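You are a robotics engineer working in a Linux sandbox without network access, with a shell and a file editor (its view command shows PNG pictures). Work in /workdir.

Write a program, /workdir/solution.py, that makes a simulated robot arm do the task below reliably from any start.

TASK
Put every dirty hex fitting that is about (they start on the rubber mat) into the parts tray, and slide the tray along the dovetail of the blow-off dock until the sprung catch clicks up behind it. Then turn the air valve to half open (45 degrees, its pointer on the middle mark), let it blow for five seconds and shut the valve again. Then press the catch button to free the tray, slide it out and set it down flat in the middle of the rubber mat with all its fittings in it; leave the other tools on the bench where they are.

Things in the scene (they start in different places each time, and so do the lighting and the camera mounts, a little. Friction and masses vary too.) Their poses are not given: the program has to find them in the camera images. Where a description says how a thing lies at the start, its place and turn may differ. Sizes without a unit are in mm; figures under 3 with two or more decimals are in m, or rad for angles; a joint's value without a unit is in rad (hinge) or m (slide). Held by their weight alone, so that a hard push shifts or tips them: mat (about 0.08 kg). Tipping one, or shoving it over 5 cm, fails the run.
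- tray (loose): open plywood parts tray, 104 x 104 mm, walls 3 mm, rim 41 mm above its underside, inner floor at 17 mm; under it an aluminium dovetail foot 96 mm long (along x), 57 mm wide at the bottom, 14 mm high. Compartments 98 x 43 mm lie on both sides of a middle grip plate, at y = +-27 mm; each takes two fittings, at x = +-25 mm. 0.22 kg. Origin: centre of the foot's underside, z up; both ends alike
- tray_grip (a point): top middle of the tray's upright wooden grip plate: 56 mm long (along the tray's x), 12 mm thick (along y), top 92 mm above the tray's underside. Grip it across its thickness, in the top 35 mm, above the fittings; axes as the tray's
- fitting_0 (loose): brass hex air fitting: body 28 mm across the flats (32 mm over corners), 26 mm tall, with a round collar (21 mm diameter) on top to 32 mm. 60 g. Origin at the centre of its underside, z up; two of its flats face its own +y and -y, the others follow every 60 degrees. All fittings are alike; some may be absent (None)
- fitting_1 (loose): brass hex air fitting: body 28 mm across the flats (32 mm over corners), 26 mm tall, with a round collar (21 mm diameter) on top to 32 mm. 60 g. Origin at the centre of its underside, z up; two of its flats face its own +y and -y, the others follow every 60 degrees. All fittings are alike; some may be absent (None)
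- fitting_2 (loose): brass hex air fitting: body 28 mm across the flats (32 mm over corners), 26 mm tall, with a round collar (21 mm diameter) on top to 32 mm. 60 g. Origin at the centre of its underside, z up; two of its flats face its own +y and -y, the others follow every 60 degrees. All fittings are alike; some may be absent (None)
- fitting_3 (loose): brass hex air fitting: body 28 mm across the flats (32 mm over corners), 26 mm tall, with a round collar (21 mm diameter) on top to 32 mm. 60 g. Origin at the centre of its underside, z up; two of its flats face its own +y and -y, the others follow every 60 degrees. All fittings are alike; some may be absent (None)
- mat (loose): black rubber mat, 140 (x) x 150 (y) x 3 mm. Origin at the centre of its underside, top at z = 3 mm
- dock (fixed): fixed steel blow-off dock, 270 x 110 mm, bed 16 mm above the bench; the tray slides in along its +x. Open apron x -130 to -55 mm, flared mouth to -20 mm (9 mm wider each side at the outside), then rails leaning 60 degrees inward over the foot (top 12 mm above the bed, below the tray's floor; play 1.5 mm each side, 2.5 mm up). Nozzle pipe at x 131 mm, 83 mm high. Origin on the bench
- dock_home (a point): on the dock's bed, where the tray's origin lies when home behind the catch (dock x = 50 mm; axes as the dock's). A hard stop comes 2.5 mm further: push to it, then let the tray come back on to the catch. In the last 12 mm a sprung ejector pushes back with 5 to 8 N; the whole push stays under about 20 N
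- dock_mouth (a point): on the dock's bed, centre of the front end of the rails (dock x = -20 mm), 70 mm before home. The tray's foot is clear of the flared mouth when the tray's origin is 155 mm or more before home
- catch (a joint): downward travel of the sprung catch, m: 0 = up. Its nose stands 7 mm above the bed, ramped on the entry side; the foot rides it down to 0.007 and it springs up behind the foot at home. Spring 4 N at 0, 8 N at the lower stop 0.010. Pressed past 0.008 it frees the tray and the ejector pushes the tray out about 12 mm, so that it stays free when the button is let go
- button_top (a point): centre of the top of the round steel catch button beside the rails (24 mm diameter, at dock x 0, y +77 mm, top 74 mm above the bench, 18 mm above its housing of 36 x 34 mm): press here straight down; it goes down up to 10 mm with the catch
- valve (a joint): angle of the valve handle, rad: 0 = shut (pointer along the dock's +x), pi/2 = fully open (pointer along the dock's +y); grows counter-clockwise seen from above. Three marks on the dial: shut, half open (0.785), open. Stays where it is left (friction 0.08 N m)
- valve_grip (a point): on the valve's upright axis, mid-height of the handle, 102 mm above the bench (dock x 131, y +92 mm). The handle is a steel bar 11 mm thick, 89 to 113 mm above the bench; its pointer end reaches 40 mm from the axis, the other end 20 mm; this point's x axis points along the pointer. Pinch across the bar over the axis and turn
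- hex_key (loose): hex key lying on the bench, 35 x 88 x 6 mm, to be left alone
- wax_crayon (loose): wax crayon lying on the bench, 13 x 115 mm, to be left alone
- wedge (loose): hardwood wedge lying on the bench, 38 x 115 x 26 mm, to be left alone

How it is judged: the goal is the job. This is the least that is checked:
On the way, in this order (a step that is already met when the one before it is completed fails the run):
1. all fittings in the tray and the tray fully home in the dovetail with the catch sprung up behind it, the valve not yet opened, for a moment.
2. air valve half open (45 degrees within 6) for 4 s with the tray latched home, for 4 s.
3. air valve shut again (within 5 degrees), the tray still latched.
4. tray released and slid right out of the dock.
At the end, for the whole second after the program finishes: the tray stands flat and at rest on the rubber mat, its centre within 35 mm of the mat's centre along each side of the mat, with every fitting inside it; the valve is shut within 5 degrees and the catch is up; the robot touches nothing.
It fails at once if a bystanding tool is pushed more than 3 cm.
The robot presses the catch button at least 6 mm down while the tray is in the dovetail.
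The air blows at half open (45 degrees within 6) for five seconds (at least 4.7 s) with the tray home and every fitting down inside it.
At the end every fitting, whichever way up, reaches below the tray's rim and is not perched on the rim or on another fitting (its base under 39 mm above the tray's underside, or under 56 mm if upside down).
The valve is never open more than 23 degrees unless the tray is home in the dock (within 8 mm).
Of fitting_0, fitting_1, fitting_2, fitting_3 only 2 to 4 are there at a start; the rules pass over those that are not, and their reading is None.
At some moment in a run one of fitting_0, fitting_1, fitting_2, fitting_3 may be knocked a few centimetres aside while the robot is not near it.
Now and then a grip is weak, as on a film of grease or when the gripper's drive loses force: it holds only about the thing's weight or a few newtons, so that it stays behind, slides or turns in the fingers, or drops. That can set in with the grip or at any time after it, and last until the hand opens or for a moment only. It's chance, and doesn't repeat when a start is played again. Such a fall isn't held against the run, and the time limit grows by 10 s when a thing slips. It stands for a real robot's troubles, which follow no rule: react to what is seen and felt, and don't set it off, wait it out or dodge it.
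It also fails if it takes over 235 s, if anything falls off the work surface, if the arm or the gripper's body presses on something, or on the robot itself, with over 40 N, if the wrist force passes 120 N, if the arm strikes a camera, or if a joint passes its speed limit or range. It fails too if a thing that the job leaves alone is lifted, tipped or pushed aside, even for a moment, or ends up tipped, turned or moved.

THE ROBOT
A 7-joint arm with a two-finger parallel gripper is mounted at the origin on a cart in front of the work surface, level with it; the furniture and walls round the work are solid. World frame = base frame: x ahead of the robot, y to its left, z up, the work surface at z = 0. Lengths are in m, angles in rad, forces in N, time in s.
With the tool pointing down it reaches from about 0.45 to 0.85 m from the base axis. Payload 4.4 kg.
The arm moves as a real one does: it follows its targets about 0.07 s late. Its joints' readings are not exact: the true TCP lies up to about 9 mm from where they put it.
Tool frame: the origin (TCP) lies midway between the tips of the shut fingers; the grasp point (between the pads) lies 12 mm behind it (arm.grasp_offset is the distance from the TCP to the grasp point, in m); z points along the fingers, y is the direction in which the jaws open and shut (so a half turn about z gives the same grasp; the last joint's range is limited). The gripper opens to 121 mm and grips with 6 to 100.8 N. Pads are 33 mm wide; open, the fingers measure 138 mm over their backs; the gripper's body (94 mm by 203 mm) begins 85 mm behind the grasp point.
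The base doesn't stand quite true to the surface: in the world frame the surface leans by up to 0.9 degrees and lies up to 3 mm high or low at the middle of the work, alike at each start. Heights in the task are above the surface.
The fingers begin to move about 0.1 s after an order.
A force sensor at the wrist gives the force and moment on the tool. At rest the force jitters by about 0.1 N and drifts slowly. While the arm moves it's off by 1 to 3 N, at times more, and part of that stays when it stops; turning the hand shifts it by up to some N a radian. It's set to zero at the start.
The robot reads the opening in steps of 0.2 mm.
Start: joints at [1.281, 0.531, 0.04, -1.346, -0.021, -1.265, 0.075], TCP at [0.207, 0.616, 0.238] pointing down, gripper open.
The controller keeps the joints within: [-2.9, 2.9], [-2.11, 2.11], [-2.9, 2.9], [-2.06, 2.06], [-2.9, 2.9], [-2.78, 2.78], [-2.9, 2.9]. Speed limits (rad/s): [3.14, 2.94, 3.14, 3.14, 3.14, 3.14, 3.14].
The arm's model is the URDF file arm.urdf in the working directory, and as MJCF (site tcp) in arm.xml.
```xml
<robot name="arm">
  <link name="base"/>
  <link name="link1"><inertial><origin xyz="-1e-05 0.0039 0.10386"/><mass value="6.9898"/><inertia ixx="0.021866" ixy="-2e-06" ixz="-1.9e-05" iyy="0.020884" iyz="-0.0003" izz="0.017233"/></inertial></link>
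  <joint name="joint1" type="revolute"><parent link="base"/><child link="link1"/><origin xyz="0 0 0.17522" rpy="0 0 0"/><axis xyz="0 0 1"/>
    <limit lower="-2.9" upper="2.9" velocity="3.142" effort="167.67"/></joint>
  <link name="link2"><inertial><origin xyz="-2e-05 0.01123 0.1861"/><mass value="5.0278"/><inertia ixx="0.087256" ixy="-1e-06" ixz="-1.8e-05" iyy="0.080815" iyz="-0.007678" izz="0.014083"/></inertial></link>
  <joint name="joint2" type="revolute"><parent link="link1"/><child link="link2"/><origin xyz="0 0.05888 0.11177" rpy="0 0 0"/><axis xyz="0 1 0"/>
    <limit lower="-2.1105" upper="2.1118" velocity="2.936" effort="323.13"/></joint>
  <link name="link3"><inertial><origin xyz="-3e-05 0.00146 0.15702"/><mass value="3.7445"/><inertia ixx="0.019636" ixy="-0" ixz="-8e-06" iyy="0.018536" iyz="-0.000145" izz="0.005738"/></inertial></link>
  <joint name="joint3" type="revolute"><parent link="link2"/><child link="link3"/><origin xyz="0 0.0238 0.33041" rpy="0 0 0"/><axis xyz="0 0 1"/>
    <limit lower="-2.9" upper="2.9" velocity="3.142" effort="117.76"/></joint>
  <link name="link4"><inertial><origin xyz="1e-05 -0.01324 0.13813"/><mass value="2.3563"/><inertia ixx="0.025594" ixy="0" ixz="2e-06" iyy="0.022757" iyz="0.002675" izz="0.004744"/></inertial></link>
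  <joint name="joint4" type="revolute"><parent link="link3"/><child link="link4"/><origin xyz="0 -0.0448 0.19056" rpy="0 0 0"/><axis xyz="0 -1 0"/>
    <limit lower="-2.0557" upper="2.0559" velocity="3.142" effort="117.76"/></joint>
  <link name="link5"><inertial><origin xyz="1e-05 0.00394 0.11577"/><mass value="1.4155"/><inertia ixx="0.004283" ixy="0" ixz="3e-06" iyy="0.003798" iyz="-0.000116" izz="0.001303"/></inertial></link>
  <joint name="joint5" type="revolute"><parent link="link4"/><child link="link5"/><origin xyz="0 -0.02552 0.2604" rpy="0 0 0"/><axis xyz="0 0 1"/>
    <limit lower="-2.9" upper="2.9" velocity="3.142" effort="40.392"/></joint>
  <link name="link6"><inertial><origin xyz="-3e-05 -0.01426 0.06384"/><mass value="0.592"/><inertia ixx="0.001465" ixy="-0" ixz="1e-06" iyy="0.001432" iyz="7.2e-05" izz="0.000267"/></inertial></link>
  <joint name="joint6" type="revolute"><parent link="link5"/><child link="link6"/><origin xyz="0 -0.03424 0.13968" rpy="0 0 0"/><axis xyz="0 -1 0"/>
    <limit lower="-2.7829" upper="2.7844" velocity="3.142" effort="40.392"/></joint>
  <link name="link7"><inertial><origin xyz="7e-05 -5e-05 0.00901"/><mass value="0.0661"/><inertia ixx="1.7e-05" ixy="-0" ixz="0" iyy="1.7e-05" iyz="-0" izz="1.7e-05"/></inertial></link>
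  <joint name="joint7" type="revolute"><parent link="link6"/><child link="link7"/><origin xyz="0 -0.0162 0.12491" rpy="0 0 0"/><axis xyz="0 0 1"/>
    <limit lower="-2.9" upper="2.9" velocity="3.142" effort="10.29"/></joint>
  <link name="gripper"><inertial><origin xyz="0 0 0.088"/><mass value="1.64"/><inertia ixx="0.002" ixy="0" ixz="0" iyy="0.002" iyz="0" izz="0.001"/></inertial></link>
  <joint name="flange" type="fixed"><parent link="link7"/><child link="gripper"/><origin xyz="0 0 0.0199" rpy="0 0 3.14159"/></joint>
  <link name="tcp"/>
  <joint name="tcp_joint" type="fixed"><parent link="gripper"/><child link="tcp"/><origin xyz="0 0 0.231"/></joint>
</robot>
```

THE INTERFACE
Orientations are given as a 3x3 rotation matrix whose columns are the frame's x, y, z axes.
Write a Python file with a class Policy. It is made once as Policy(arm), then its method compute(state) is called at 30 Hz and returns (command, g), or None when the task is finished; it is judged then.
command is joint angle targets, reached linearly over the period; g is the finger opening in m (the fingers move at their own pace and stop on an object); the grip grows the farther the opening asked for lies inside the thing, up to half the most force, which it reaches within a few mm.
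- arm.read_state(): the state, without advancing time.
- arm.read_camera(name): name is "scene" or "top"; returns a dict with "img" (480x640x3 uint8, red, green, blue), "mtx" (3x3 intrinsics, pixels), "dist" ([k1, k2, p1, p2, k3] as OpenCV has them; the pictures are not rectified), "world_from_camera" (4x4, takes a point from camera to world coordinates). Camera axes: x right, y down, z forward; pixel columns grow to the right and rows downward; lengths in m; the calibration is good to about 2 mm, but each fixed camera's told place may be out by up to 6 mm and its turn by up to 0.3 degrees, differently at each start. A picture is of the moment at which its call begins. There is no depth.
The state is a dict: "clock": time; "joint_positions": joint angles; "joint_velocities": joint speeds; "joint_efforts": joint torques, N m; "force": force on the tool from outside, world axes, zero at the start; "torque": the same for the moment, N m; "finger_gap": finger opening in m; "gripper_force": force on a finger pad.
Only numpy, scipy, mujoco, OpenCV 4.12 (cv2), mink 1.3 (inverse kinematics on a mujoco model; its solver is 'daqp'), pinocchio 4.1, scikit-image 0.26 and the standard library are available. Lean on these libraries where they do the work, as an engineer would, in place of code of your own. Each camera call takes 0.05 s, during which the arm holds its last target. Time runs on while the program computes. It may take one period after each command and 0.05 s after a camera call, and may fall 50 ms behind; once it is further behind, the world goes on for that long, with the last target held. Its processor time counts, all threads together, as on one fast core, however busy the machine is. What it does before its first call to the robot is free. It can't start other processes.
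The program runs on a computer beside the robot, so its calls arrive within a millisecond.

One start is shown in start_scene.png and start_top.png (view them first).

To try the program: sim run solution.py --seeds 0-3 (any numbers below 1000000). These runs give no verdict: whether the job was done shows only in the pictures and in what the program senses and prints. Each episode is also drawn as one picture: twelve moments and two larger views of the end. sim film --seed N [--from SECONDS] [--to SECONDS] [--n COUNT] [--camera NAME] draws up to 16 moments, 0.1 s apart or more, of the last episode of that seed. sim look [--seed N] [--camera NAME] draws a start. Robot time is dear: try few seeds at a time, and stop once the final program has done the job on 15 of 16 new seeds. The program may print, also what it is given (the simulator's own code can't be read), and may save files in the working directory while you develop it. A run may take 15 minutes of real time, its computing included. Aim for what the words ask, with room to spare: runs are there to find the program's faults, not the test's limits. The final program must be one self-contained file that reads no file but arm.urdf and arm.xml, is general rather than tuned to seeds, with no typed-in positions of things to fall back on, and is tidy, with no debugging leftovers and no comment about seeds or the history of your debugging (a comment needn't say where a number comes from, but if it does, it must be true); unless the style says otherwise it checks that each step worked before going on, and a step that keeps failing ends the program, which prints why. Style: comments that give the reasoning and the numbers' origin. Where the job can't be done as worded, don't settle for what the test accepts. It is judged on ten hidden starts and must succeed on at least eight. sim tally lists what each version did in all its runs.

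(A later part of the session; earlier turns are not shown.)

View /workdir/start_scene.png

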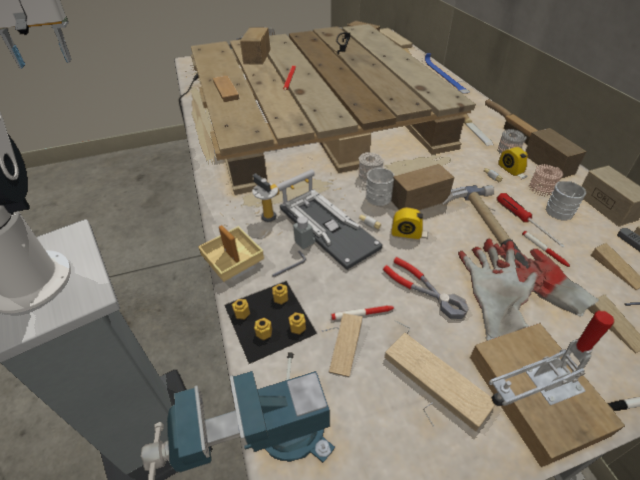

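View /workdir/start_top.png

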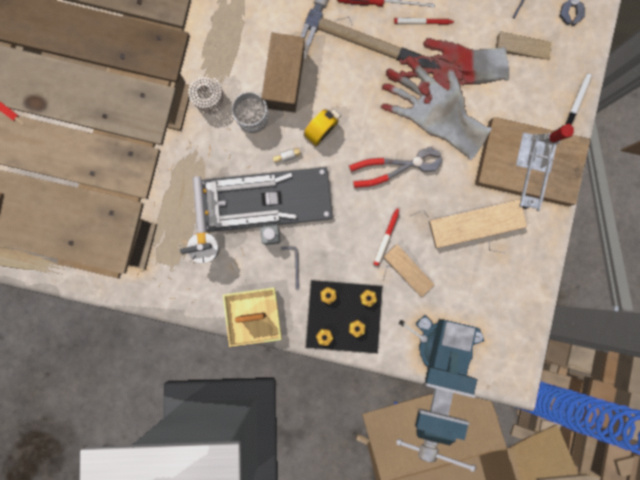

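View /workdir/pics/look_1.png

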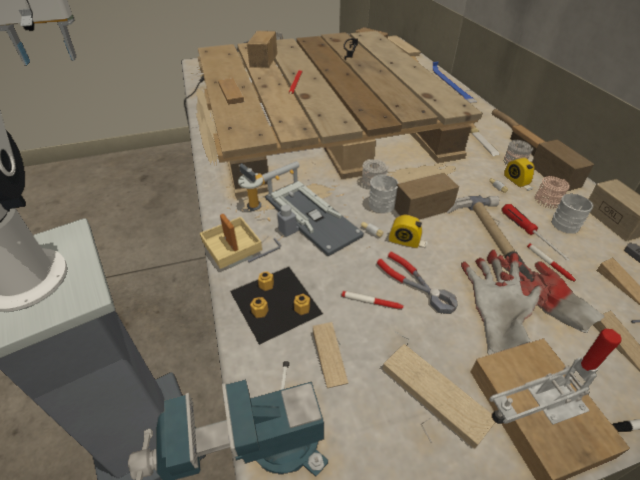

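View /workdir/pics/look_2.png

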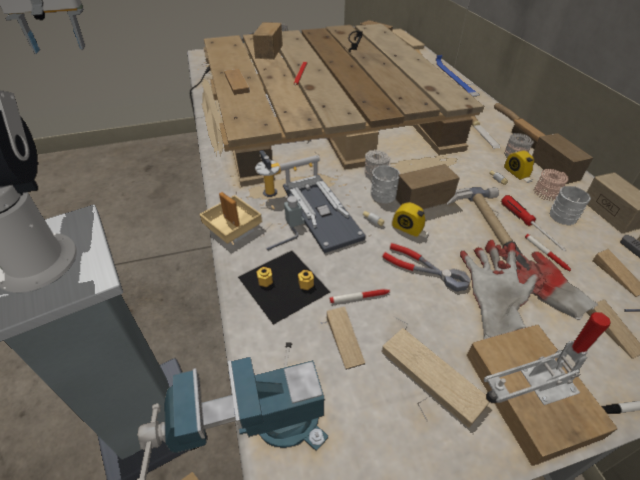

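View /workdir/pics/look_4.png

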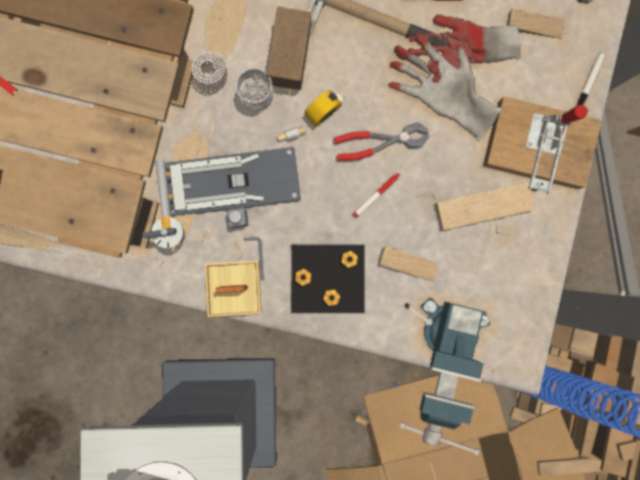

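```bash
cd /workdir; mkdir -p data dev; cat > dev/grab.py <<'E'
import numpy as np, pickle, os, time
class Policy:
    def __init__(s, arm):
        s.arm=arm
        print([a for a in dir(arm) if not a.startswith('_')], arm.grasp_offset)
    def compute(s, st):
        d={n:[s.arm.read_camera(n) for _ in range(3)] for n in ('top','scene')}
        d['state']=st
        k=len(os.listdir('/workdir/data'))
        pickle.dump(d,open('/workdir/data/g%d_%d.pkl'%(time.time()*10,os.getpid()),'wb'))
        for n in ('top','scene'):
            c=d[n][0]; print(n,np.round(c['mtx'],1).tolist(),np.round(c['dist'],3),np.round(c['world_from_camera'],3).tolist())
        print(st)
        return None
E
time sim run dev/grab.py --seeds 0-11; ls data pics
```

```text
seed 0: ran (1.6 s)
  peaks (forces smoothed over 0.04 s; joint_speed as a share of its limit): {'wrist_N': 0.02, 'joint_speed': 0.0}
  printed:
    ['Unreachable', 'grasp_offset', 'read_camera', 'read_state'] 0.0115
    top [[684.9, 0.0, 318.9], [0.0, 684.9, 229.1], [0.0, 0.0, 1.0]] [0.046 0.    0.    0.    0.   ] [[0.003, -0.997, 0.075, 0.465], [-1.0, -0.004, -0.015, -0.276], [0.016, -0.075, -0.997, 1.397], [0.0, 0.0, 0.0, 1.0]]
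    scene [[410.4, 0.0, 321.0], [0.0, 410.4, 239.0], [0.0, 0.0, 1.0]] [-0.034  0.     0.     0.     0.   ] [[0.854, -0.375, 0.362, 0.234], [-0.521, -0.589, 0.618, -0.844], [-0.018, -0.716, -0.698, 0.671], [0.0, 0.0, 0.0, 1.0]]
    {'clock': 0.0, 'joint_positions': array([ 1.28129516,  0.53120757,  0.040373  , -1.3464832 , -0.02126995,
           -1.26501758,  0.0754073 ]), 'joint_velocities': array([-1.26508281e-03, -6.36107684e-04, -1.25754325e-03,  7.65434789e-05,
            6.78862313e-04,  1.67033233e-03,  1.99451088e-04]), 'joint_efforts': array([ 1.51821926e-02, -4.96171766e+01, -2.10454752e+00,  1.67478616e+01,
           -1.04704996e+00, -1.42059177e-02,  2.01691379e-02]), 'force': array([0., 0., 0.]), 'torque': array([-0.00293885, -0.00190095, -0.00442049]), 'gripper_force': 0.0, 'finger_gap': 0.121}
seed 1: ran (1.6 s)
  peaks (forces smoothed over 0.04 s; joint_speed as a share of its limit): {'wrist_N': 0.02, 'joint_speed': 0.0}
  printed:
    ['Unreachable', 'grasp_offset', 'read_camera', 'read_state'] 0.0115
    top [[684.9, 0.0, 318.9], [0.0, 684.9, 229.1], [0.0, 0.0, 1.0]] [0.046 0.    0.    0.    0.   ] [[-0.019, -0.999, 0.051, 0.465], [-1.0, 0.018, -0.021, -0.287], [0.02, -0.051, -0.999, 1.393], [0.0, 0.0, 0.0, 1.0]]
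    scene [[410.4, 0.0, 321.0], [0.0, 410.4, 239.0], [0.0, 0.0, 1.0]] [-0.034  0.     0.     0.     0.   ] [[0.852, -0.36, 0.38, 0.25], [-0.524, -0.592, 0.613, -0.826], [0.004, -0.721, -0.693, 0.673], [0.0, 0.0, 0.0, 1.0]]
    {'clock': 0.0, 'joint_positions': array([ 1.28129988,  0.5312119 ,  0.04036641, -1.34648791, -0.02126861,
           -1.26500508,  0.07539796]), 'joint_velocities': array([-0.00106889, -0.00013784,  0.00130223,  0.00123724,  0.00084728,
            0.00065191,  0.00058384]), 'joint_efforts': array([ 1.81291283e-02, -4.95952486e+01, -2.09400593e+00,  1.67739644e+01,
           -1.02751677e+00, -5.78402916e-03,  1.98258044e-02]), 'force': array([0., 0., 0.]), 'torque': array([ 0.00436219, -0.00998048,  0.00295283]), 'gripper_force': 0.0, 'finger_gap': 0.121}
seed 2: ran (1.6 s)
  peaks (forces smoothed over 0.04 s; joint_speed as a share of its limit): {'wrist_N': 0.02, 'joint_speed': 0.0}
  printed:
    ['Unreachable', 'grasp_offset', 'read_camera', 'read_state'] 0.0115
    top [[684.9, 0.0, 318.9], [0.0, 684.9, 229.1], [0.0, 0.0, 1.0]] [0.046 0.    0.    0.    0.   ] [[-0.029, -0.997, 0.073, 0.451], [-1.0, 0.029, -0.011, -0.294], [0.009, -0.073, -0.997, 1.422], [0.0, 0.0, 0.0, 1.0]]
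    scene [[410.4, 0.0, 321.0], [0.0, 410.4, 239.0], [0.0, 0.0, 1.0]] [-0.034  0.     0.     0.     0.   ] [[0.858, -0.355, 0.371, 0.229], [-0.514, -0.606, 0.607, -0.844], [0.009, -0.712, -0.703, 0.679], [0.0, 0.0, 0.0, 1.0]]
    {'clock': 0.0, 'joint_positions': array([ 1.28130624,  0.53121206,  0.04036945, -1.34648365, -0.02127375,
           -1.26500129,  0.07540111]), 'joint_velocities': array([ 9.12976688e-04,  3.97481072e-04,  6.57669737e-04, -9.01589845e-04,
            6.81652319e-04, -3.26769373e-05,  1.69100351e-04]), 'joint_efforts': array([ 1.47866030e-02, -4.96153760e+01, -2.12677906e+00,  1.67476224e+01,
           -1.04104255e+00, -1.27176955e-02, -3.54946169e-03]), 'force': array([0., 0., 0.]), 'torque': array([ 0.0010986 ,  0.00573147, -0.00312158]), 'gripper_force': 0.0, 'finger_gap': 0.121}
seed 3: ran (1.6 s)
  peaks (forces smoothed over 0.04 s; joint_speed as a share of its limit): {'wrist_N': 0.02, 'joint_speed': 0.0}
  printed:
    ['Unreachable', 'grasp_offset', 'read_camera', 'read_state'] 0.0115
    top [[684.9, 0.0, 318.9], [0.0, 684.9, 229.1], [0.0, 0.0, 1.0]] [0.046 0.    0.    0.    0.   ] [[-0.013, -0.998, 0.058, 0.467], [-1.0, 0.012, -0.011, -0.295], [0.011, -0.059, -0.998, 1.417], [0.0, 0.0, 0.0, 1.0]]
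    scene [[410.4, 0.0, 321.0], [0.0, 410.4, 239.0], [0.0, 0.0, 1.0]] [-0.034  0.     0.     0.     0.   ] [[0.877, -0.316, 0.361, 0.239], [-0.479, -0.617, 0.624, -0.832], [0.026, -0.721, -0.693, 0.684], [0.0, 0.0, 0.0, 1.0]]
    {'clock': 0.0, 'joint_positions': array([ 1.28130166,  0.53121121,  0.04036473, -1.34648418, -0.02126225,
           -1.26500757,  0.0754026 ]), 'joint_velocities': array([ 2.12633631e-04,  6.62279329e-04, -4.11153591e-04, -5.89202446e-04,
            3.16305915e-05, -1.18285894e-03, -5.86619179e-06]), 'joint_efforts': array([ 3.70492394e-02, -4.96060120e+01, -2.11533070e+00,  1.67275966e+01,
           -1.04161263e+00,  9.86633573e-06,  2.44022719e-02]), 'force': array([0., 0., 0.]), 'torque': array([-0.00290322, -0.00403601, -0.00617175]), 'gripper_force': 0.0, 'finger_gap': 0.121}
seed 4: ran (1.6 s)
  peaks (forces smoothed over 0.04 s; joint_speed as a share of its limit): {'wrist_N': 0.02, 'joint_speed': 0.0}
  printed:
    ['Unreachable', 'grasp_offset', 'read_camera', 'read_state'] 0.0115
    top [[684.9, 0.0, 318.9], [0.0, 684.9, 229.1], [0.0, 0.0, 1.0]] [0.046 0.    0.    0.    0.   ] [[-0.033, -0.996, 0.077, 0.467], [-0.999, 0.031, -0.023, -0.289], [0.02, -0.078, -0.997, 1.39], [0.0, 0.0, 0.0, 1.0]]
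    scene [[410.4, 0.0, 321.0], [0.0, 410.4, 239.0], [0.0, 0.0, 1.0]] [-0.034  0.     0.     0.     0.   ] [[0.853, -0.371, 0.367, 0.245], [-0.521, -0.618, 0.588, -0.822], [0.009, -0.693, -0.721, 0.695], [0.0, 0.0, 0.0, 1.0]]
    {'clock': 0.0, 'joint_positions': array([ 1.28130099,  0.5312121 ,  0.04036811, -1.34648039, -0.02126763,
           -1.26500789,  0.07539235]), 'joint_velocities': array([-3.11313549e-04, -6.76250668e-04, -7.62336353e-04,  3.92971401e-04,
            5.46209153e-04, -6.35265723e-04, -9.34490307e-06]), 'joint_efforts': array([ 2.26558468e-02, -4.96331224e+01, -2.12334390e+00,  1.67516437e+01,
           -1.05158795e+00,  1.61500711e-02, -8.86151708e-03]), 'force': array([0., 0., 0.]), 'torque': array([ 0.01146352, -0.00823358,  0.01231051]), 'gripper_force': 0.0, 'finger_gap': 0.121}
seed 5: ran (1.6 s)
  peaks (forces smoothed over 0.04 s; joint_speed as a share of its limit): {'wrist_N': 0.02, 'joint_speed': 0.0}
  printed:
    ['Unreachable', 'grasp_offset', 'read_camera', 'read_state'] 0.0115
    top [[684.9, 0.0, 318.9], [0.0, 684.9, 229.1], [0.0, 0.0, 1.0]] [0.046 0.    0.    0.    0.   ] [[-0.02, -0.996, 0.083, 0.442], [-1.0, 0.018, -0.018, -0.288], [0.016, -0.084, -0.996, 1.42], [0.0, 0.0, 0.0, 1.0]]
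    scene [[410.4, 0.0, 321.0], [0.0, 410.4, 239.0], [0.0, 0.0, 1.0]] [-0.034  0.     0.     0.     0.   ] [[0.838, -0.373, 0.398, 0.241], [-0.546, -0.567, 0.617, -0.816], [-0.004, -0.734, -0.679, 0.672], [0.0, 0.0, 0.0, 1.0]]
    {'clock': 0.0, 'joint_positions': array([ 1.28130201,  0.53120709,  0.04036688, -1.34649139, -0.02126673,
           -1.26501383,  0.07539091]), 'joint_velocities': array([-5.81473170e-04, -1.26975953e-03,  2.61616814e-04,  5.56281408e-05,
            6.23030028e-04, -2.05868439e-03, -7.87238453e-04]), 'joint_efforts': array([ 3.18019610e-02, -4.96384483e+01, -2.10324654e+00,  1.67175032e+01,
           -1.05554491e+00, -1.81634789e-02,  2.91176234e-02]), 'force': array([0., 0., 0.]), 'torque': array([-0.0009688 ,  0.00259317,  0.00415688]), 'gripper_force': 0.0, 'finger_gap': 0.121}
seed 6: ran (1.6 s)
  peaks (forces smoothed over 0.04 s; joint_speed as a share of its limit): {'wrist_N': 0.02, 'joint_speed': 0.0}
  printed:
    ['Unreachable', 'grasp_offset', 'read_camera', 'read_state'] 0.0115
    top [[684.9, 0.0, 318.9], [0.0, 684.9, 229.1], [0.0, 0.0, 1.0]] [0.046 0.    0.    0.    0.   ] [[0.024, -0.997, 0.07, 0.449], [-1.0, -0.025, -0.009, -0.307], [0.011, -0.07, -0.998, 1.421], [0.0, 0.0, 0.0, 1.0]]
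    scene [[410.4, 0.0, 321.0], [0.0, 410.4, 239.0], [0.0, 0.0, 1.0]] [-0.034  0.     0.     0.     0.   ] [[0.849, -0.376, 0.37, 0.251], [-0.528, -0.596, 0.605, -0.816], [-0.007, -0.709, -0.705, 0.696], [0.0, 0.0, 0.0, 1.0]]
    {'clock': 0.0, 'joint_positions': array([ 1.28129473,  0.53120631,  0.04036671, -1.34648621, -0.02127532,
           -1.26500211,  0.07539909]), 'joint_velocities': array([ 0.00016506, -0.00078128, -0.00057453,  0.00049221,  0.00030471,
           -0.00071724,  0.00011772]), 'joint_efforts': array([ 4.12518558e-02, -4.95963849e+01, -2.10361171e+00,  1.67517952e+01,
           -1.06523434e+00, -1.47769461e-03,  4.51610192e-03]), 'force': array([0., 0., 0.]), 'torque': array([0.00504331, 0.00183531, 0.00233912]), 'gripper_force': 0.0, 'finger_gap': 0.121}
seed 7: ran (1.6 s)
  peaks (forces smoothed over 0.04 s; joint_speed as a share of its limit): {'wrist_N': 0.02, 'joint_speed': 0.0}
  printed:
    ['Unreachable', 'grasp_offset', 'read_camera', 'read_state'] 0.0115
    top [[684.9, 0.0, 318.9], [0.0, 684.9, 229.1], [0.0, 0.0, 1.0]] [0.046 0.    0.    0.    0.   ] [[-0.016, -0.998, 0.057, 0.466], [-0.999, 0.013, -0.041, -0.278], [0.04, -0.058, -0.998, 1.39], [0.0, 0.0, 0.0, 1.0]]
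    scene [[410.4, 0.0, 321.0], [0.0, 410.4, 239.0], [0.0, 0.0, 1.0]] [-0.034  0.     0.     0.     0.   ] [[0.829, -0.381, 0.411, 0.22], [-0.56, -0.557, 0.613, -0.837], [-0.005, -0.738, -0.675, 0.668], [0.0, 0.0, 0.0, 1.0]]
    {'clock': 0.0, 'joint_positions': array([ 1.28129646,  0.53121226,  0.04036571, -1.3464932 , -0.02126759,
           -1.2650123 ,  0.07539884]), 'joint_velocities': array([ 1.37341457e-04,  3.73259935e-05,  9.54659273e-04, -6.92387484e-04,
            5.26042845e-04,  1.58392834e-04, -5.11776243e-04]), 'joint_efforts': array([ 6.01762744e-02, -4.96305810e+01, -2.14008136e+00,  1.67720873e+01,
           -1.05320022e+00, -3.77807532e-02,  2.17807995e-02]), 'force': array([0., 0., 0.]), 'torque': array([-0.00615623,  0.00412274,  0.01116875]), 'gripper_force': 0.0, 'finger_gap': 0.121}
seed 8: ran (1.6 s)
  peaks (forces smoothed over 0.04 s; joint_speed as a share of its limit): {'wrist_N': 0.02, 'joint_speed': 0.0}
  printed:
    ['Unreachable', 'grasp_offset', 'read_camera', 'read_state'] 0.0115
    top [[684.9, 0.0, 318.9], [0.0, 684.9, 229.1], [0.0, 0.0, 1.0]] [0.046 0.    0.    0.    0.   ] [[-0.029, -0.996, 0.087, 0.44], [-0.999, 0.027, -0.028, -0.282], [0.026, -0.088, -0.996, 1.411], [0.0, 0.0, 0.0, 1.0]]
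    scene [[410.4, 0.0, 321.0], [0.0, 410.4, 239.0], [0.0, 0.0, 1.0]] [-0.034  0.     0.     0.     0.   ] [[0.833, -0.367, 0.414, 0.219], [-0.553, -0.584, 0.594, -0.824], [0.024, -0.723, -0.69, 0.691], [0.0, 0.0, 0.0, 1.0]]
    {'clock': 0.0, 'joint_positions': array([ 1.28130018,  0.53120901,  0.04035829, -1.34648099, -0.02126435,
           -1.26500063,  0.0754034 ]), 'joint_velocities': array([ 1.30182462e-04, -6.43809073e-05, -1.21633019e-04,  4.01067412e-04,
            4.09310679e-04, -1.34180499e-03, -1.15811398e-03]), 'joint_efforts': array([ 5.95735267e-02, -4.96355801e+01, -2.11945987e+00,  1.67251424e+01,
           -1.03679913e+00, -1.07015729e-02,  1.15665410e-03]), 'force': array([0., 0., 0.]), 'torque': array([-0.00126102,  0.00678248, -0.00721333]), 'gripper_force': 0.0, 'finger_gap': 0.121}
seed 9: ran (1.6 s)
  peaks (forces smoothed over 0.04 s; joint_speed as a share of its limit): {'wrist_N': 0.02, 'joint_speed': 0.0}
  printed:
    ['Unreachable', 'grasp_offset', 'read_camera', 'read_state'] 0.0115
    top [[684.9, 0.0, 318.9], [0.0, 684.9, 229.1], [0.0, 0.0, 1.0]] [0.046 0.    0.    0.    0.   ] [[0.01, -0.996, 0.087, 0.439], [-1.0, -0.01, -0.0, -0.293], [0.001, -0.087, -0.996, 1.417], [0.0, 0.0, 0.0, 1.0]]
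    scene [[410.4, 0.0, 321.0], [0.0, 410.4, 239.0], [0.0, 0.0, 1.0]] [-0.034  0.     0.     0.     0.   ] [[0.847, -0.371, 0.38, 0.23], [-0.531, -0.596, 0.602, -0.812], [0.004, -0.712, -0.702, 0.671], [0.0, 0.0, 0.0, 1.0]]
    {'clock': 0.0, 'joint_positions': array([ 1.28130586,  0.53120524,  0.04037423, -1.34647521, -0.02127509,
           -1.26500444,  0.07540086]), 'joint_velocities': array([-3.24763028e-04, -1.66074710e-04,  7.90435273e-05, -5.59370297e-04,
            3.44212724e-05, -2.11060688e-04,  1.98015918e-04]), 'joint_efforts': array([ 4.83884174e-03, -4.96348739e+01, -2.08646775e+00,  1.67529684e+01,
           -1.05707226e+00, -2.71610305e-02, -1.12154969e-02]), 'force': array([0., 0., 0.]), 'torque': array([ 0.00239771,  0.00708801, -0.00041246]), 'gripper_force': 0.0, 'finger_gap': 0.121}
seed 10: ran (1.6 s)
  peaks (forces smoothed over 0.04 s; joint_speed as a share of its limit): {'wrist_N': 0.02, 'joint_speed': 0.0}
  printed:
    ['Unreachable', 'grasp_offset', 'read_camera', 'read_state'] 0.0115
    top [[684.9, 0.0, 318.9], [0.0, 684.9, 229.1], [0.0, 0.0, 1.0]] [0.046 0.    0.    0.    0.   ] [[-0.029, -0.997, 0.069, 0.454], [-0.999, 0.028, -0.028, -0.292], [0.026, -0.069, -0.997, 1.423], [0.0, 0.0, 0.0, 1.0]]
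    scene [[410.4, 0.0, 321.0], [0.0, 410.4, 239.0], [0.0, 0.0, 1.0]] [-0.034  0.     0.     0.     0.   ] [[0.843, -0.354, 0.405, 0.22], [-0.537, -0.593, 0.6, -0.823], [0.028, -0.723, -0.69, 0.669], [0.0, 0.0, 0.0, 1.0]]
    {'clock': 0.0, 'joint_positions': array([ 1.28129982,  0.53121682,  0.04036682, -1.34648076, -0.02126627,
           -1.26501149,  0.07539584]), 'joint_velocities': array([ 8.92682509e-04, -5.30731498e-04,  1.83878566e-04,  1.40536367e-04,
            5.72955913e-05, -9.54670755e-04, -5.88216919e-04]), 'joint_efforts': array([ 4.04315140e-02, -4.95898736e+01, -2.11168413e+00,  1.67265366e+01,
           -1.03097919e+00, -3.75810721e-03, -1.12378367e-02]), 'force': array([0., 0., 0.]), 'torque': array([ 0.00702074, -0.00714359,  0.00572305]), 'gripper_force': 0.0, 'finger_gap': 0.121}
seed 11: ran (1.6 s)
  peaks (forces smoothed over 0.04 s; joint_speed as a share of its limit): {'wrist_N': 0.02, 'joint_speed': 0.0}
  printed:
    ['Unreachable', 'grasp_offset', 'read_camera', 'read_state'] 0.0115
    top [[684.9, 0.0, 318.9], [0.0, 684.9, 229.1], [0.0, 0.0, 1.0]] [0.046 0.    0.    0.    0.   ] [[0.01, -0.996, 0.093, 0.442], [-1.0, -0.011, -0.013, -0.29], [0.014, -0.093, -0.996, 1.391], [0.0, 0.0, 0.0, 1.0]]
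    scene [[410.4, 0.0, 321.0], [0.0, 410.4, 239.0], [0.0, 0.0, 1.0]] [-0.034  0.     0.     0.     0.   ] [[0.861, -0.344, 0.374, 0.221], [-0.508, -0.612, 0.607, -0.82], [0.02, -0.712, -0.702, 0.691], [0.0, 0.0, 0.0, 1.0]]
    {'clock': 0.0, 'joint_positions': array([ 1.28130559,  0.5312103 ,  0.04036017, -1.34649613, -0.02126616,
           -1.26500113,  0.07539922]), 'joint_velocities': array([-1.12063531e-03, -1.20511298e-03, -3.45991841e-04, -2.24965018e-04,
           -1.62987768e-05, -9.95280650e-04, -1.05952954e-03]), 'joint_efforts': array([ 5.75397833e-02, -4.96074656e+01, -2.15444166e+00,  1.67620788e+01,
           -1.07079441e+00, -3.87649727e-02,  1.04910791e-02]), 'force': array([0., 0., 0.]), 'torque': array([ 0.001392  , -0.01044767, -0.00712881]), 'gripper_force': 0.0, 'finger_gap': 0.121}
12 run
data:
g17992226484_988.pkl
g17992226493_994.pkl
g17992226497_990.pkl
g17992226508_986.pkl
g17992226614_1019.pkl
g17992226618_1022.pkl
g17992226619_1025.pkl
g17992226646_1028.pkl
g17992226728_1054.pkl
g17992226728_1057.pkl
g17992226733_1051.pkl
g17992226745_1070.pkl

pics:
look_1.png
look_2.png
look_3.png
look_4.png

real	0m34.291s
user	0m0.027s
sys	0m0.009s
```

```bash
cd /workdir; cat > dev/common.py <<'E'
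import numpy as np, pickle, glob, cv2
KEY={0:(.465,-.276),1:(.465,-.287),2:(.451,-.294),3:(.467,-.295),4:(.467,-.289),5:(.442,-.288),6:(.449,-.307),7:(.466,-.278),8:(.44,-.282),9:(.439,-.293),10:(.454,-.292),11:(.442,-.29)}
def proj(c,P):
    T=np.linalg.inv(c['world_from_camera']); P=np.asarray(P,float); sh=P.shape[:-1]
    X=P.reshape(-1,3)@T[:3,:3].T+T[:3,3]; x=X[:,:2]/X[:,2:]
    r2=(x**2).sum(1,keepdims=True); x=x*(1+c['dist'][0]*r2)
    K=c['mtx']; return (x*[K[0,0],K[1,1]]+K[:2,2]).reshape(*sh,2)
def ortho(c,z,x0,x1,y0,y1,res,img=None):
    xs=np.arange(x1,x0,-res); ys=np.arange(y1,y0,-res)
    X,Y=np.meshgrid(xs,ys,indexing='ij'); uv=proj(c,np.dstack([X,Y,0*X+z])).astype('f4')
    return cv2.remap(c['img'] if img is None else img,uv[...,0],uv[...,1],cv2.INTER_CUBIC)
def load(s): return pickle.load(open(f'/workdir/data/s{s}.pkl','rb'))
def save(n,im): cv2.imwrite('/workdir/pics/'+n+'.png',im[...,::-1])
E
cat > dev/a.py <<'E'
from common import *
import os
for f in glob.glob('/workdir/data/g*.pkl'):
    d=pickle.load(open(f,'rb')); t=d['top'][0]['world_from_camera'][:2,3]
    s=min(KEY,key=lambda k:np.linalg.norm(t-KEY[k])); os.rename(f,f'/workdir/data/s{s}.pkl')
ims=[ortho(load(s)['top'][0],0.016,0.3,0.85,-0.5,0.15,0.0013) for s in range(12)]
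save('o',np.vstack([np.hstack(ims[i:i+3]) for i in range(0,12,3)]))
d=load(0); a=np.array([c['img'] for c in d['top']],float); print(a.std(0,ddof=1).mean())
a=np.array([c['img'] for c in d['scene']],float); print(a.std(0,ddof=1).mean())
E
cd dev; python3 a.py; ls ../data
```

View /workdir/pics/o.png

```text
0.6123377019832834
0.26540784206391477
s0.pkl
s1.pkl
s10.pkl
s11.pkl
s2.pkl
s3.pkl
s4.pkl
s5.pkl
s6.pkl
s7.pkl
s8.pkl
s9.pkl
```

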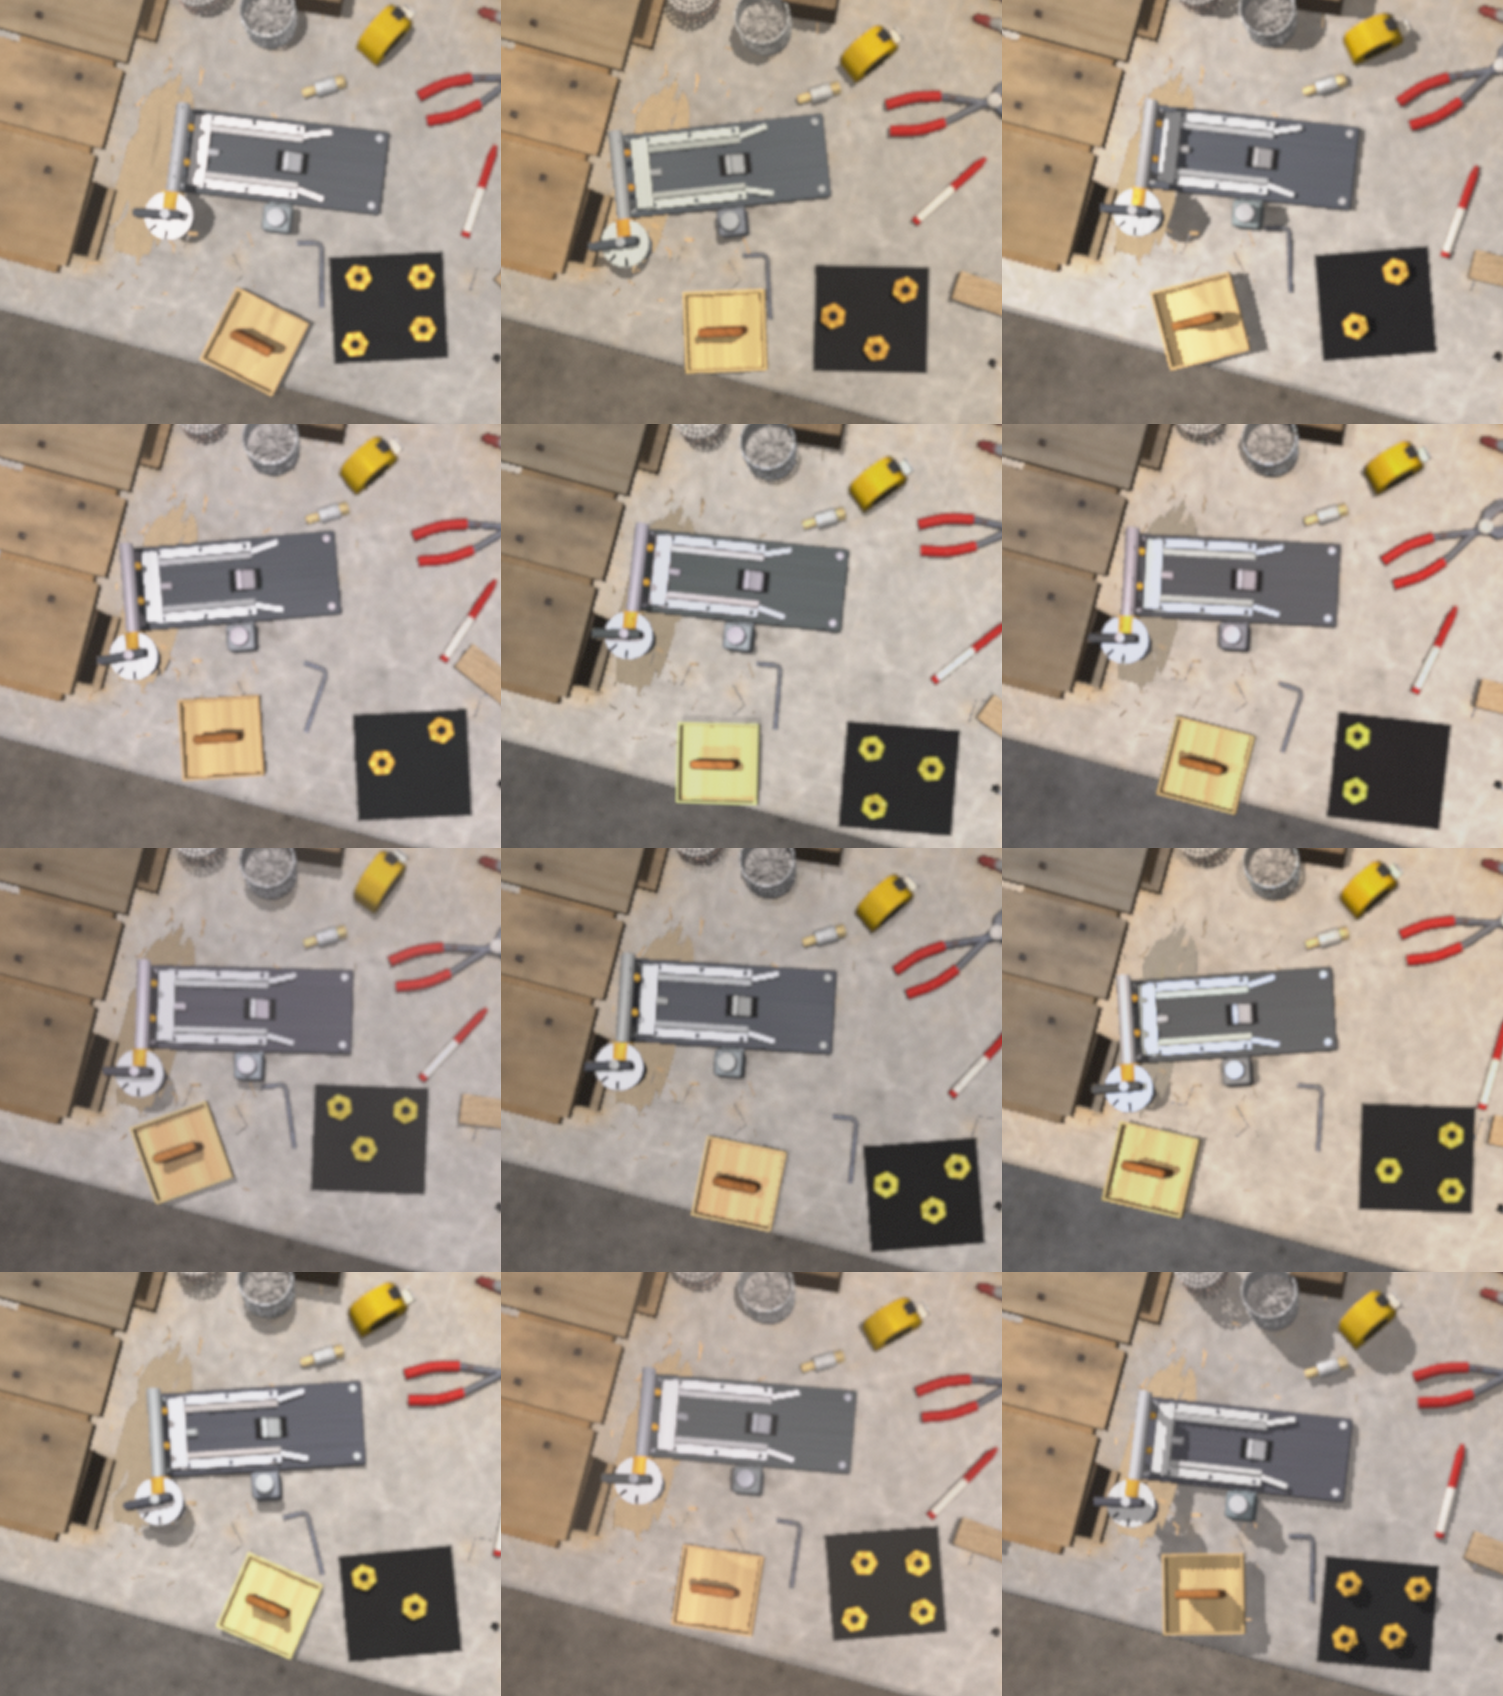

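```bash
cd /workdir/dev; cat > a.py <<'E'
from common import *
rows=[]
for s in (0,11):
    d=load(s)
    t=np.mean([c['img'] for c in d['top']],0).astype('u1')
    rows.append(np.hstack([cv2.resize(t[140:360,150:400],None,fx=4,fy=4,interpolation=cv2.INTER_CUBIC),cv2.resize(d['scene'][0]['img'][150:370,180:400],None,fx=4,fy=4,interpolation=cv2.INTER_CUBIC)]))
save('o',np.vstack(rows))
E
python3 a.py
```

View /workdir/pics/o.png

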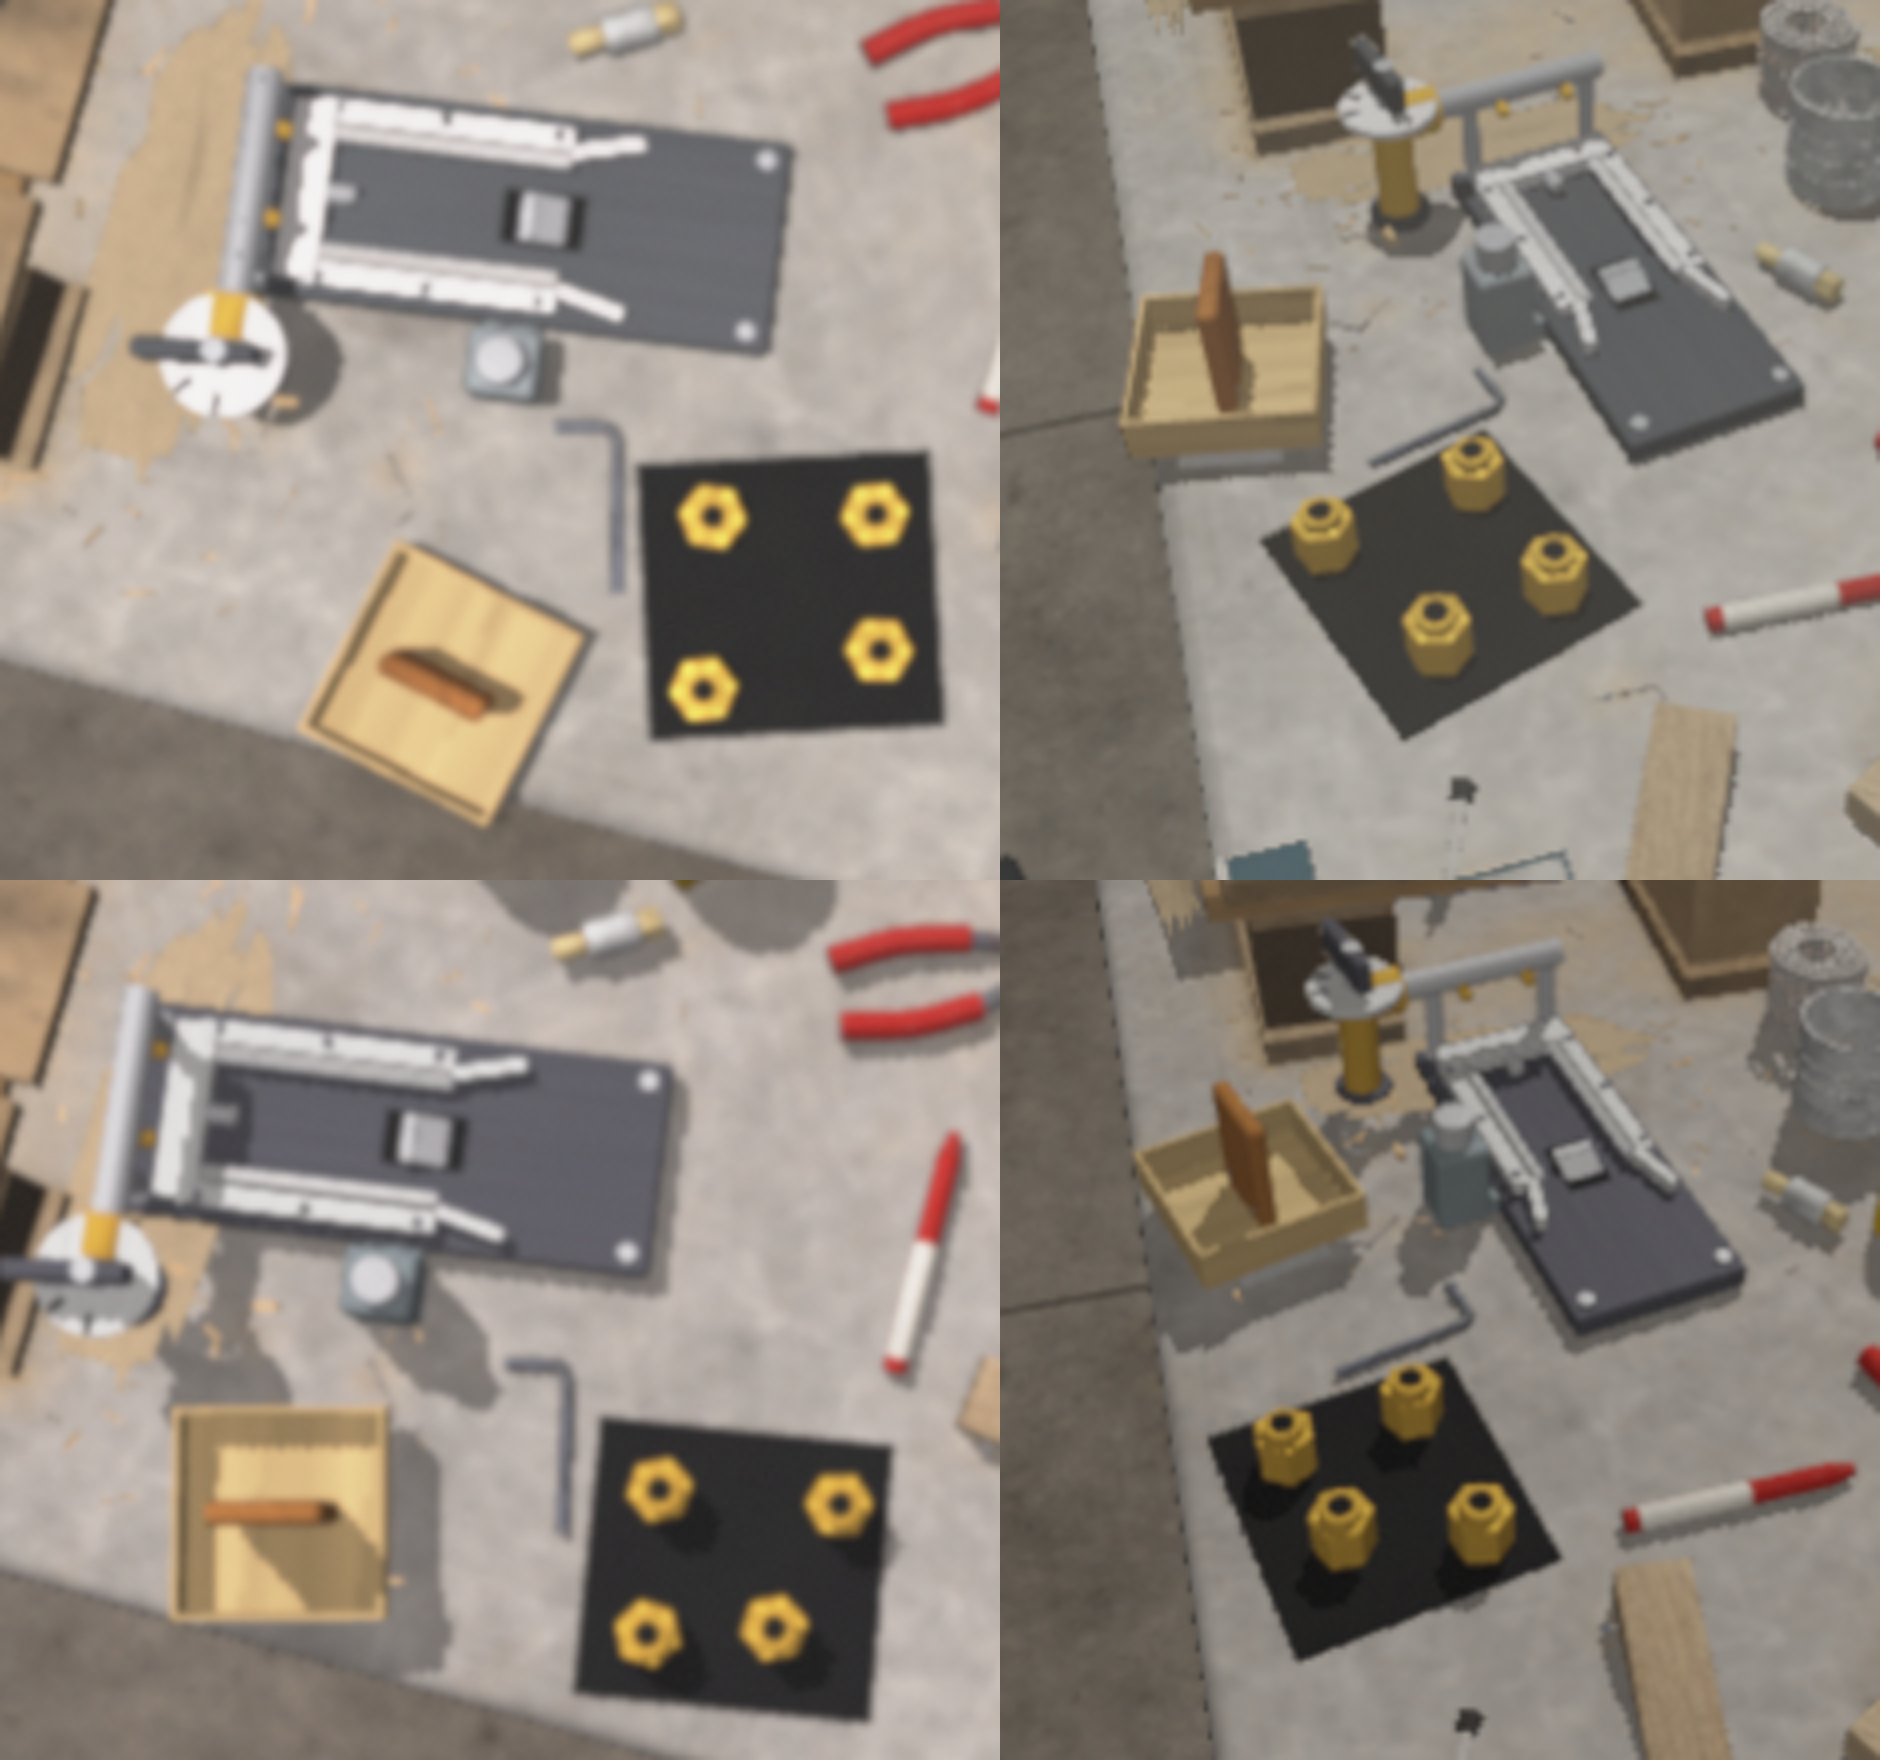

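```bash
cd /workdir/dev; cat > a.py <<'E'
import numpy as np, mujoco
from scipy.optimize import minimize
m=mujoco.MjModel.from_xml_path('../arm.xml'); d=mujoco.MjData(m)
def fk(q):
    d.qpos[:]=q; mujoco.mj_kinematics(m,d); return d.site_xpos[0].copy(), d.site_xmat[0].reshape(3,3).copy()
print(fk([1.281, 0.531, 0.04, -1.346, -0.021, -1.265, 0.075]))
for z in (0.012,0.03,0.07,0.15):
  for q3 in (-1.5,-1.2,-.9,-.6,-.3,0,.3,.6,.9,1.2,1.5):
    def cons(q):
        p,R=fk(q); return [p[2]-z,p[1],R[0,2],R[1,2],q[2]-q3,q[3]+2.03,q[6]]
    from scipy.optimize import least_squares
    r=least_squares(cons,[-q3*.7,.5,q3,-2,-q3*.5,-.8,0]); p,R=fk(r.x)
    print(z,q3,round(p[0],3),np.round(r.x,2),'elbow',np.round(d.xpos[4],2),round(r.cost,6))
E
python3 a.py
```

```text
(array([0.2069698 , 0.61604525, 0.23853503]), array([[ 3.18336392e-01,  9.47977792e-01, -2.17518783e-04],
       [ 9.47977817e-01, -3.18336386e-01,  6.22725989e-05],
       [-1.02111026e-05, -2.26026616e-04, -9.99999974e-01]]))
0.012 -1.5 0.385 [ 0.73  1.41 -1.5  -2.03  1.45 -1.43 -0.  ] elbow [0.32 0.4  0.42] 0.0
0.012 -1.2 0.389 [ 0.74  1.09 -1.2  -2.03  1.26 -1.06 -0.  ] elbow [0.28 0.35 0.56] 0.0
0.012 -0.9 0.402 [ 0.65  0.85 -0.9  -2.03  0.99 -0.78  0.  ] elbow [0.26 0.27 0.66] 0.0
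0.012 -0.6 0.424 [ 0.5   0.69 -0.6  -2.03  0.67 -0.62 -0.  ] elbow [0.25 0.19 0.7 ] 0.0
0.012 -0.3 0.455 [ 0.3   0.6  -0.3  -2.03  0.32 -0.55  0.  ] elbow [0.26 0.12 0.72] 0.0
0.012 0 0.488 [ 0.08  0.56  0.   -2.03  0.   -0.55 -0.  ] elbow [0.27 0.06 0.73] 0.0
0.012 0.3 0.519 [-0.15  0.55  0.3  -2.03 -0.28 -0.6  -0.  ] elbow [ 0.29 -0.    0.72] 0.0
0.012 0.6 0.547 [-0.37  0.59  0.6  -2.03 -0.52 -0.68 -0.  ] elbow [ 0.3  -0.07  0.71] 0.0
0.012 0.9 0.57 [-0.57  0.66  0.9  -2.03 -0.73 -0.81  0.  ] elbow [ 0.32 -0.14  0.68] 0.0
0.012 1.2 0.587 [-0.74  0.8   1.2  -2.03 -0.91 -1.   -0.  ] elbow [ 0.34 -0.22  0.62] 0.0
0.012 1.5 0.598 [-0.86  1.01  1.5  -2.03 -1.08 -1.28  0.  ] elbow [ 0.36 -0.3   0.52] 0.0
0.03 -1.5 0.381 [ 0.75  1.35 -1.5  -2.03  1.4  -1.41 -0.  ] elbow [0.31 0.4  0.44] 0.0
0.03 -1.2 0.385 [ 0.76  1.04 -1.2  -2.03  1.2  -1.04 -0.  ] elbow [0.27 0.34 0.59] 0.0
0.03 -0.9 0.399 [ 0.67  0.8  -0.9  -2.03  0.92 -0.78  0.  ] elbow [0.24 0.26 0.67] 0.0
0.03 -0.6 0.422 [ 0.51  0.65 -0.6  -2.03  0.61 -0.64  0.  ] elbow [0.24 0.18 0.72] 0.0
0.03 -0.3 0.452 [ 0.3   0.56 -0.3  -2.03  0.29 -0.59 -0.  ] elbow [0.24 0.12 0.73] 0.0
0.03 0 0.484 [ 0.08  0.52 -0.   -2.03  0.   -0.59  0.  ] elbow [0.26 0.06 0.74] 0.0
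0.03 0.3 0.514 [-0.15  0.52  0.3  -2.03 -0.25 -0.63  0.  ] elbow [ 0.27 -0.    0.73] 0.0
0.03 0.6 0.542 [-0.37  0.55  0.6  -2.03 -0.47 -0.7  -0.  ] elbow [ 0.29 -0.06  0.72] 0.0
0.03 0.9 0.565 [-0.57  0.62  0.9  -2.03 -0.67 -0.82 -0.  ] elbow [ 0.31 -0.13  0.69] 0.0
0.03 1.2 0.582 [-0.75  0.75  1.2  -2.03 -0.86 -0.99  0.  ] elbow [ 0.33 -0.21  0.64] 0.0
0.03 1.5 0.593 [-0.87  0.96  1.5  -2.03 -1.03 -1.26 -0.  ] elbow [ 0.35 -0.29  0.55] 0.0
0.07 -1.5 0.369 [ 0.78  1.22 -1.5  -2.03  1.29 -1.36  0.  ] elbow [0.28 0.39 0.51] 0.0
0.07 -1.2 0.375 [ 0.8   0.91 -1.2  -2.03  1.05 -1.01  0.  ] elbow [0.22 0.32 0.64] 0.0
0.07 -0.9 0.391 [ 0.7   0.69 -0.9  -2.03  0.77 -0.8   0.  ] elbow [0.2  0.24 0.71] 0.0
0.07 -0.6 0.415 [ 0.53  0.55 -0.6  -2.03  0.48 -0.7   0.  ] elbow [0.19 0.17 0.74] 0.0
0.07 -0.3 0.443 [ 0.31  0.47 -0.3  -2.03  0.22 -0.67  0.  ] elbow [0.2  0.11 0.76] 0.0
0.07 0 0.472 [ 0.08  0.44 -0.   -2.03 -0.   -0.67 -0.  ] elbow [0.22 0.06 0.76] 0.0
0.07 0.3 0.501 [-0.15  0.43  0.3  -2.03 -0.19 -0.7  -0.  ] elbow [0.23 0.   0.75] 0.0
0.07 0.6 0.527 [-0.37  0.46  0.6  -2.03 -0.37 -0.76 -0.  ] elbow [ 0.25 -0.05  0.74] 0.0
0.07 0.9 0.55 [-0.58  0.52  0.9  -2.03 -0.55 -0.85 -0.  ] elbow [ 0.27 -0.11  0.72] 0.0
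0.07 1.2 0.569 [-0.76  0.64  1.2  -2.03 -0.73 -0.99 -0.  ] elbow [ 0.3  -0.19  0.68] 0.0
0.07 1.5 0.582 [-0.89  0.84  1.5  -2.03 -0.91 -1.22  0.  ] elbow [ 0.33 -0.27  0.6 ] 0.0
0.15 -1.5 0.333 [ 0.91  0.94 -1.5  -2.03  1.01 -1.25  0.  ] elbow [0.18 0.36 0.63] 0.0
0.15 -1.2 0.345 [ 0.93  0.63 -1.2  -2.03  0.72 -0.99  0.  ] elbow [0.11 0.26 0.73] 0.0
0.15 -0.9 0.364 [ 0.8   0.44 -0.9  -2.03  0.45 -0.88 -0.  ] elbow [0.09 0.18 0.77] 0.0
0.15 -0.6 0.387 [ 0.59  0.34 -0.6  -2.03  0.25 -0.84  0.  ] elbow [0.1  0.12 0.79] 0.0
0.15 -0.3 0.412 [ 0.34  0.29 -0.3  -2.03  0.11 -0.84 -0.  ] elbow [0.11 0.08 0.79] 0.0
0.15 0 0.437 [ 0.09  0.26 -0.   -2.03  0.   -0.85  0.  ] elbow [0.13 0.05 0.79] 0.0
0.15 0.3 0.463 [-0.16  0.26  0.3  -2.03 -0.1  -0.87 -0.  ] elbow [0.15 0.02 0.79] 0.0
0.15 0.6 0.488 [-0.4   0.28  0.6  -2.03 -0.2  -0.89 -0.  ] elbow [ 0.17 -0.02  0.78] 0.0
0.15 0.9 0.51 [-0.62  0.32  0.9  -2.03 -0.31 -0.93 -0.  ] elbow [ 0.19 -0.07  0.77] 0.0
0.15 1.2 0.53 [-0.81  0.4   1.2  -2.03 -0.45 -1.01 -0.  ] elbow [ 0.22 -0.13  0.75] 0.0
0.15 1.5 0.545 [-0.96  0.57  1.5  -2.03 -0.63 -1.15 -0.  ] elbow [ 0.25 -0.21  0.7 ] 0.0
```

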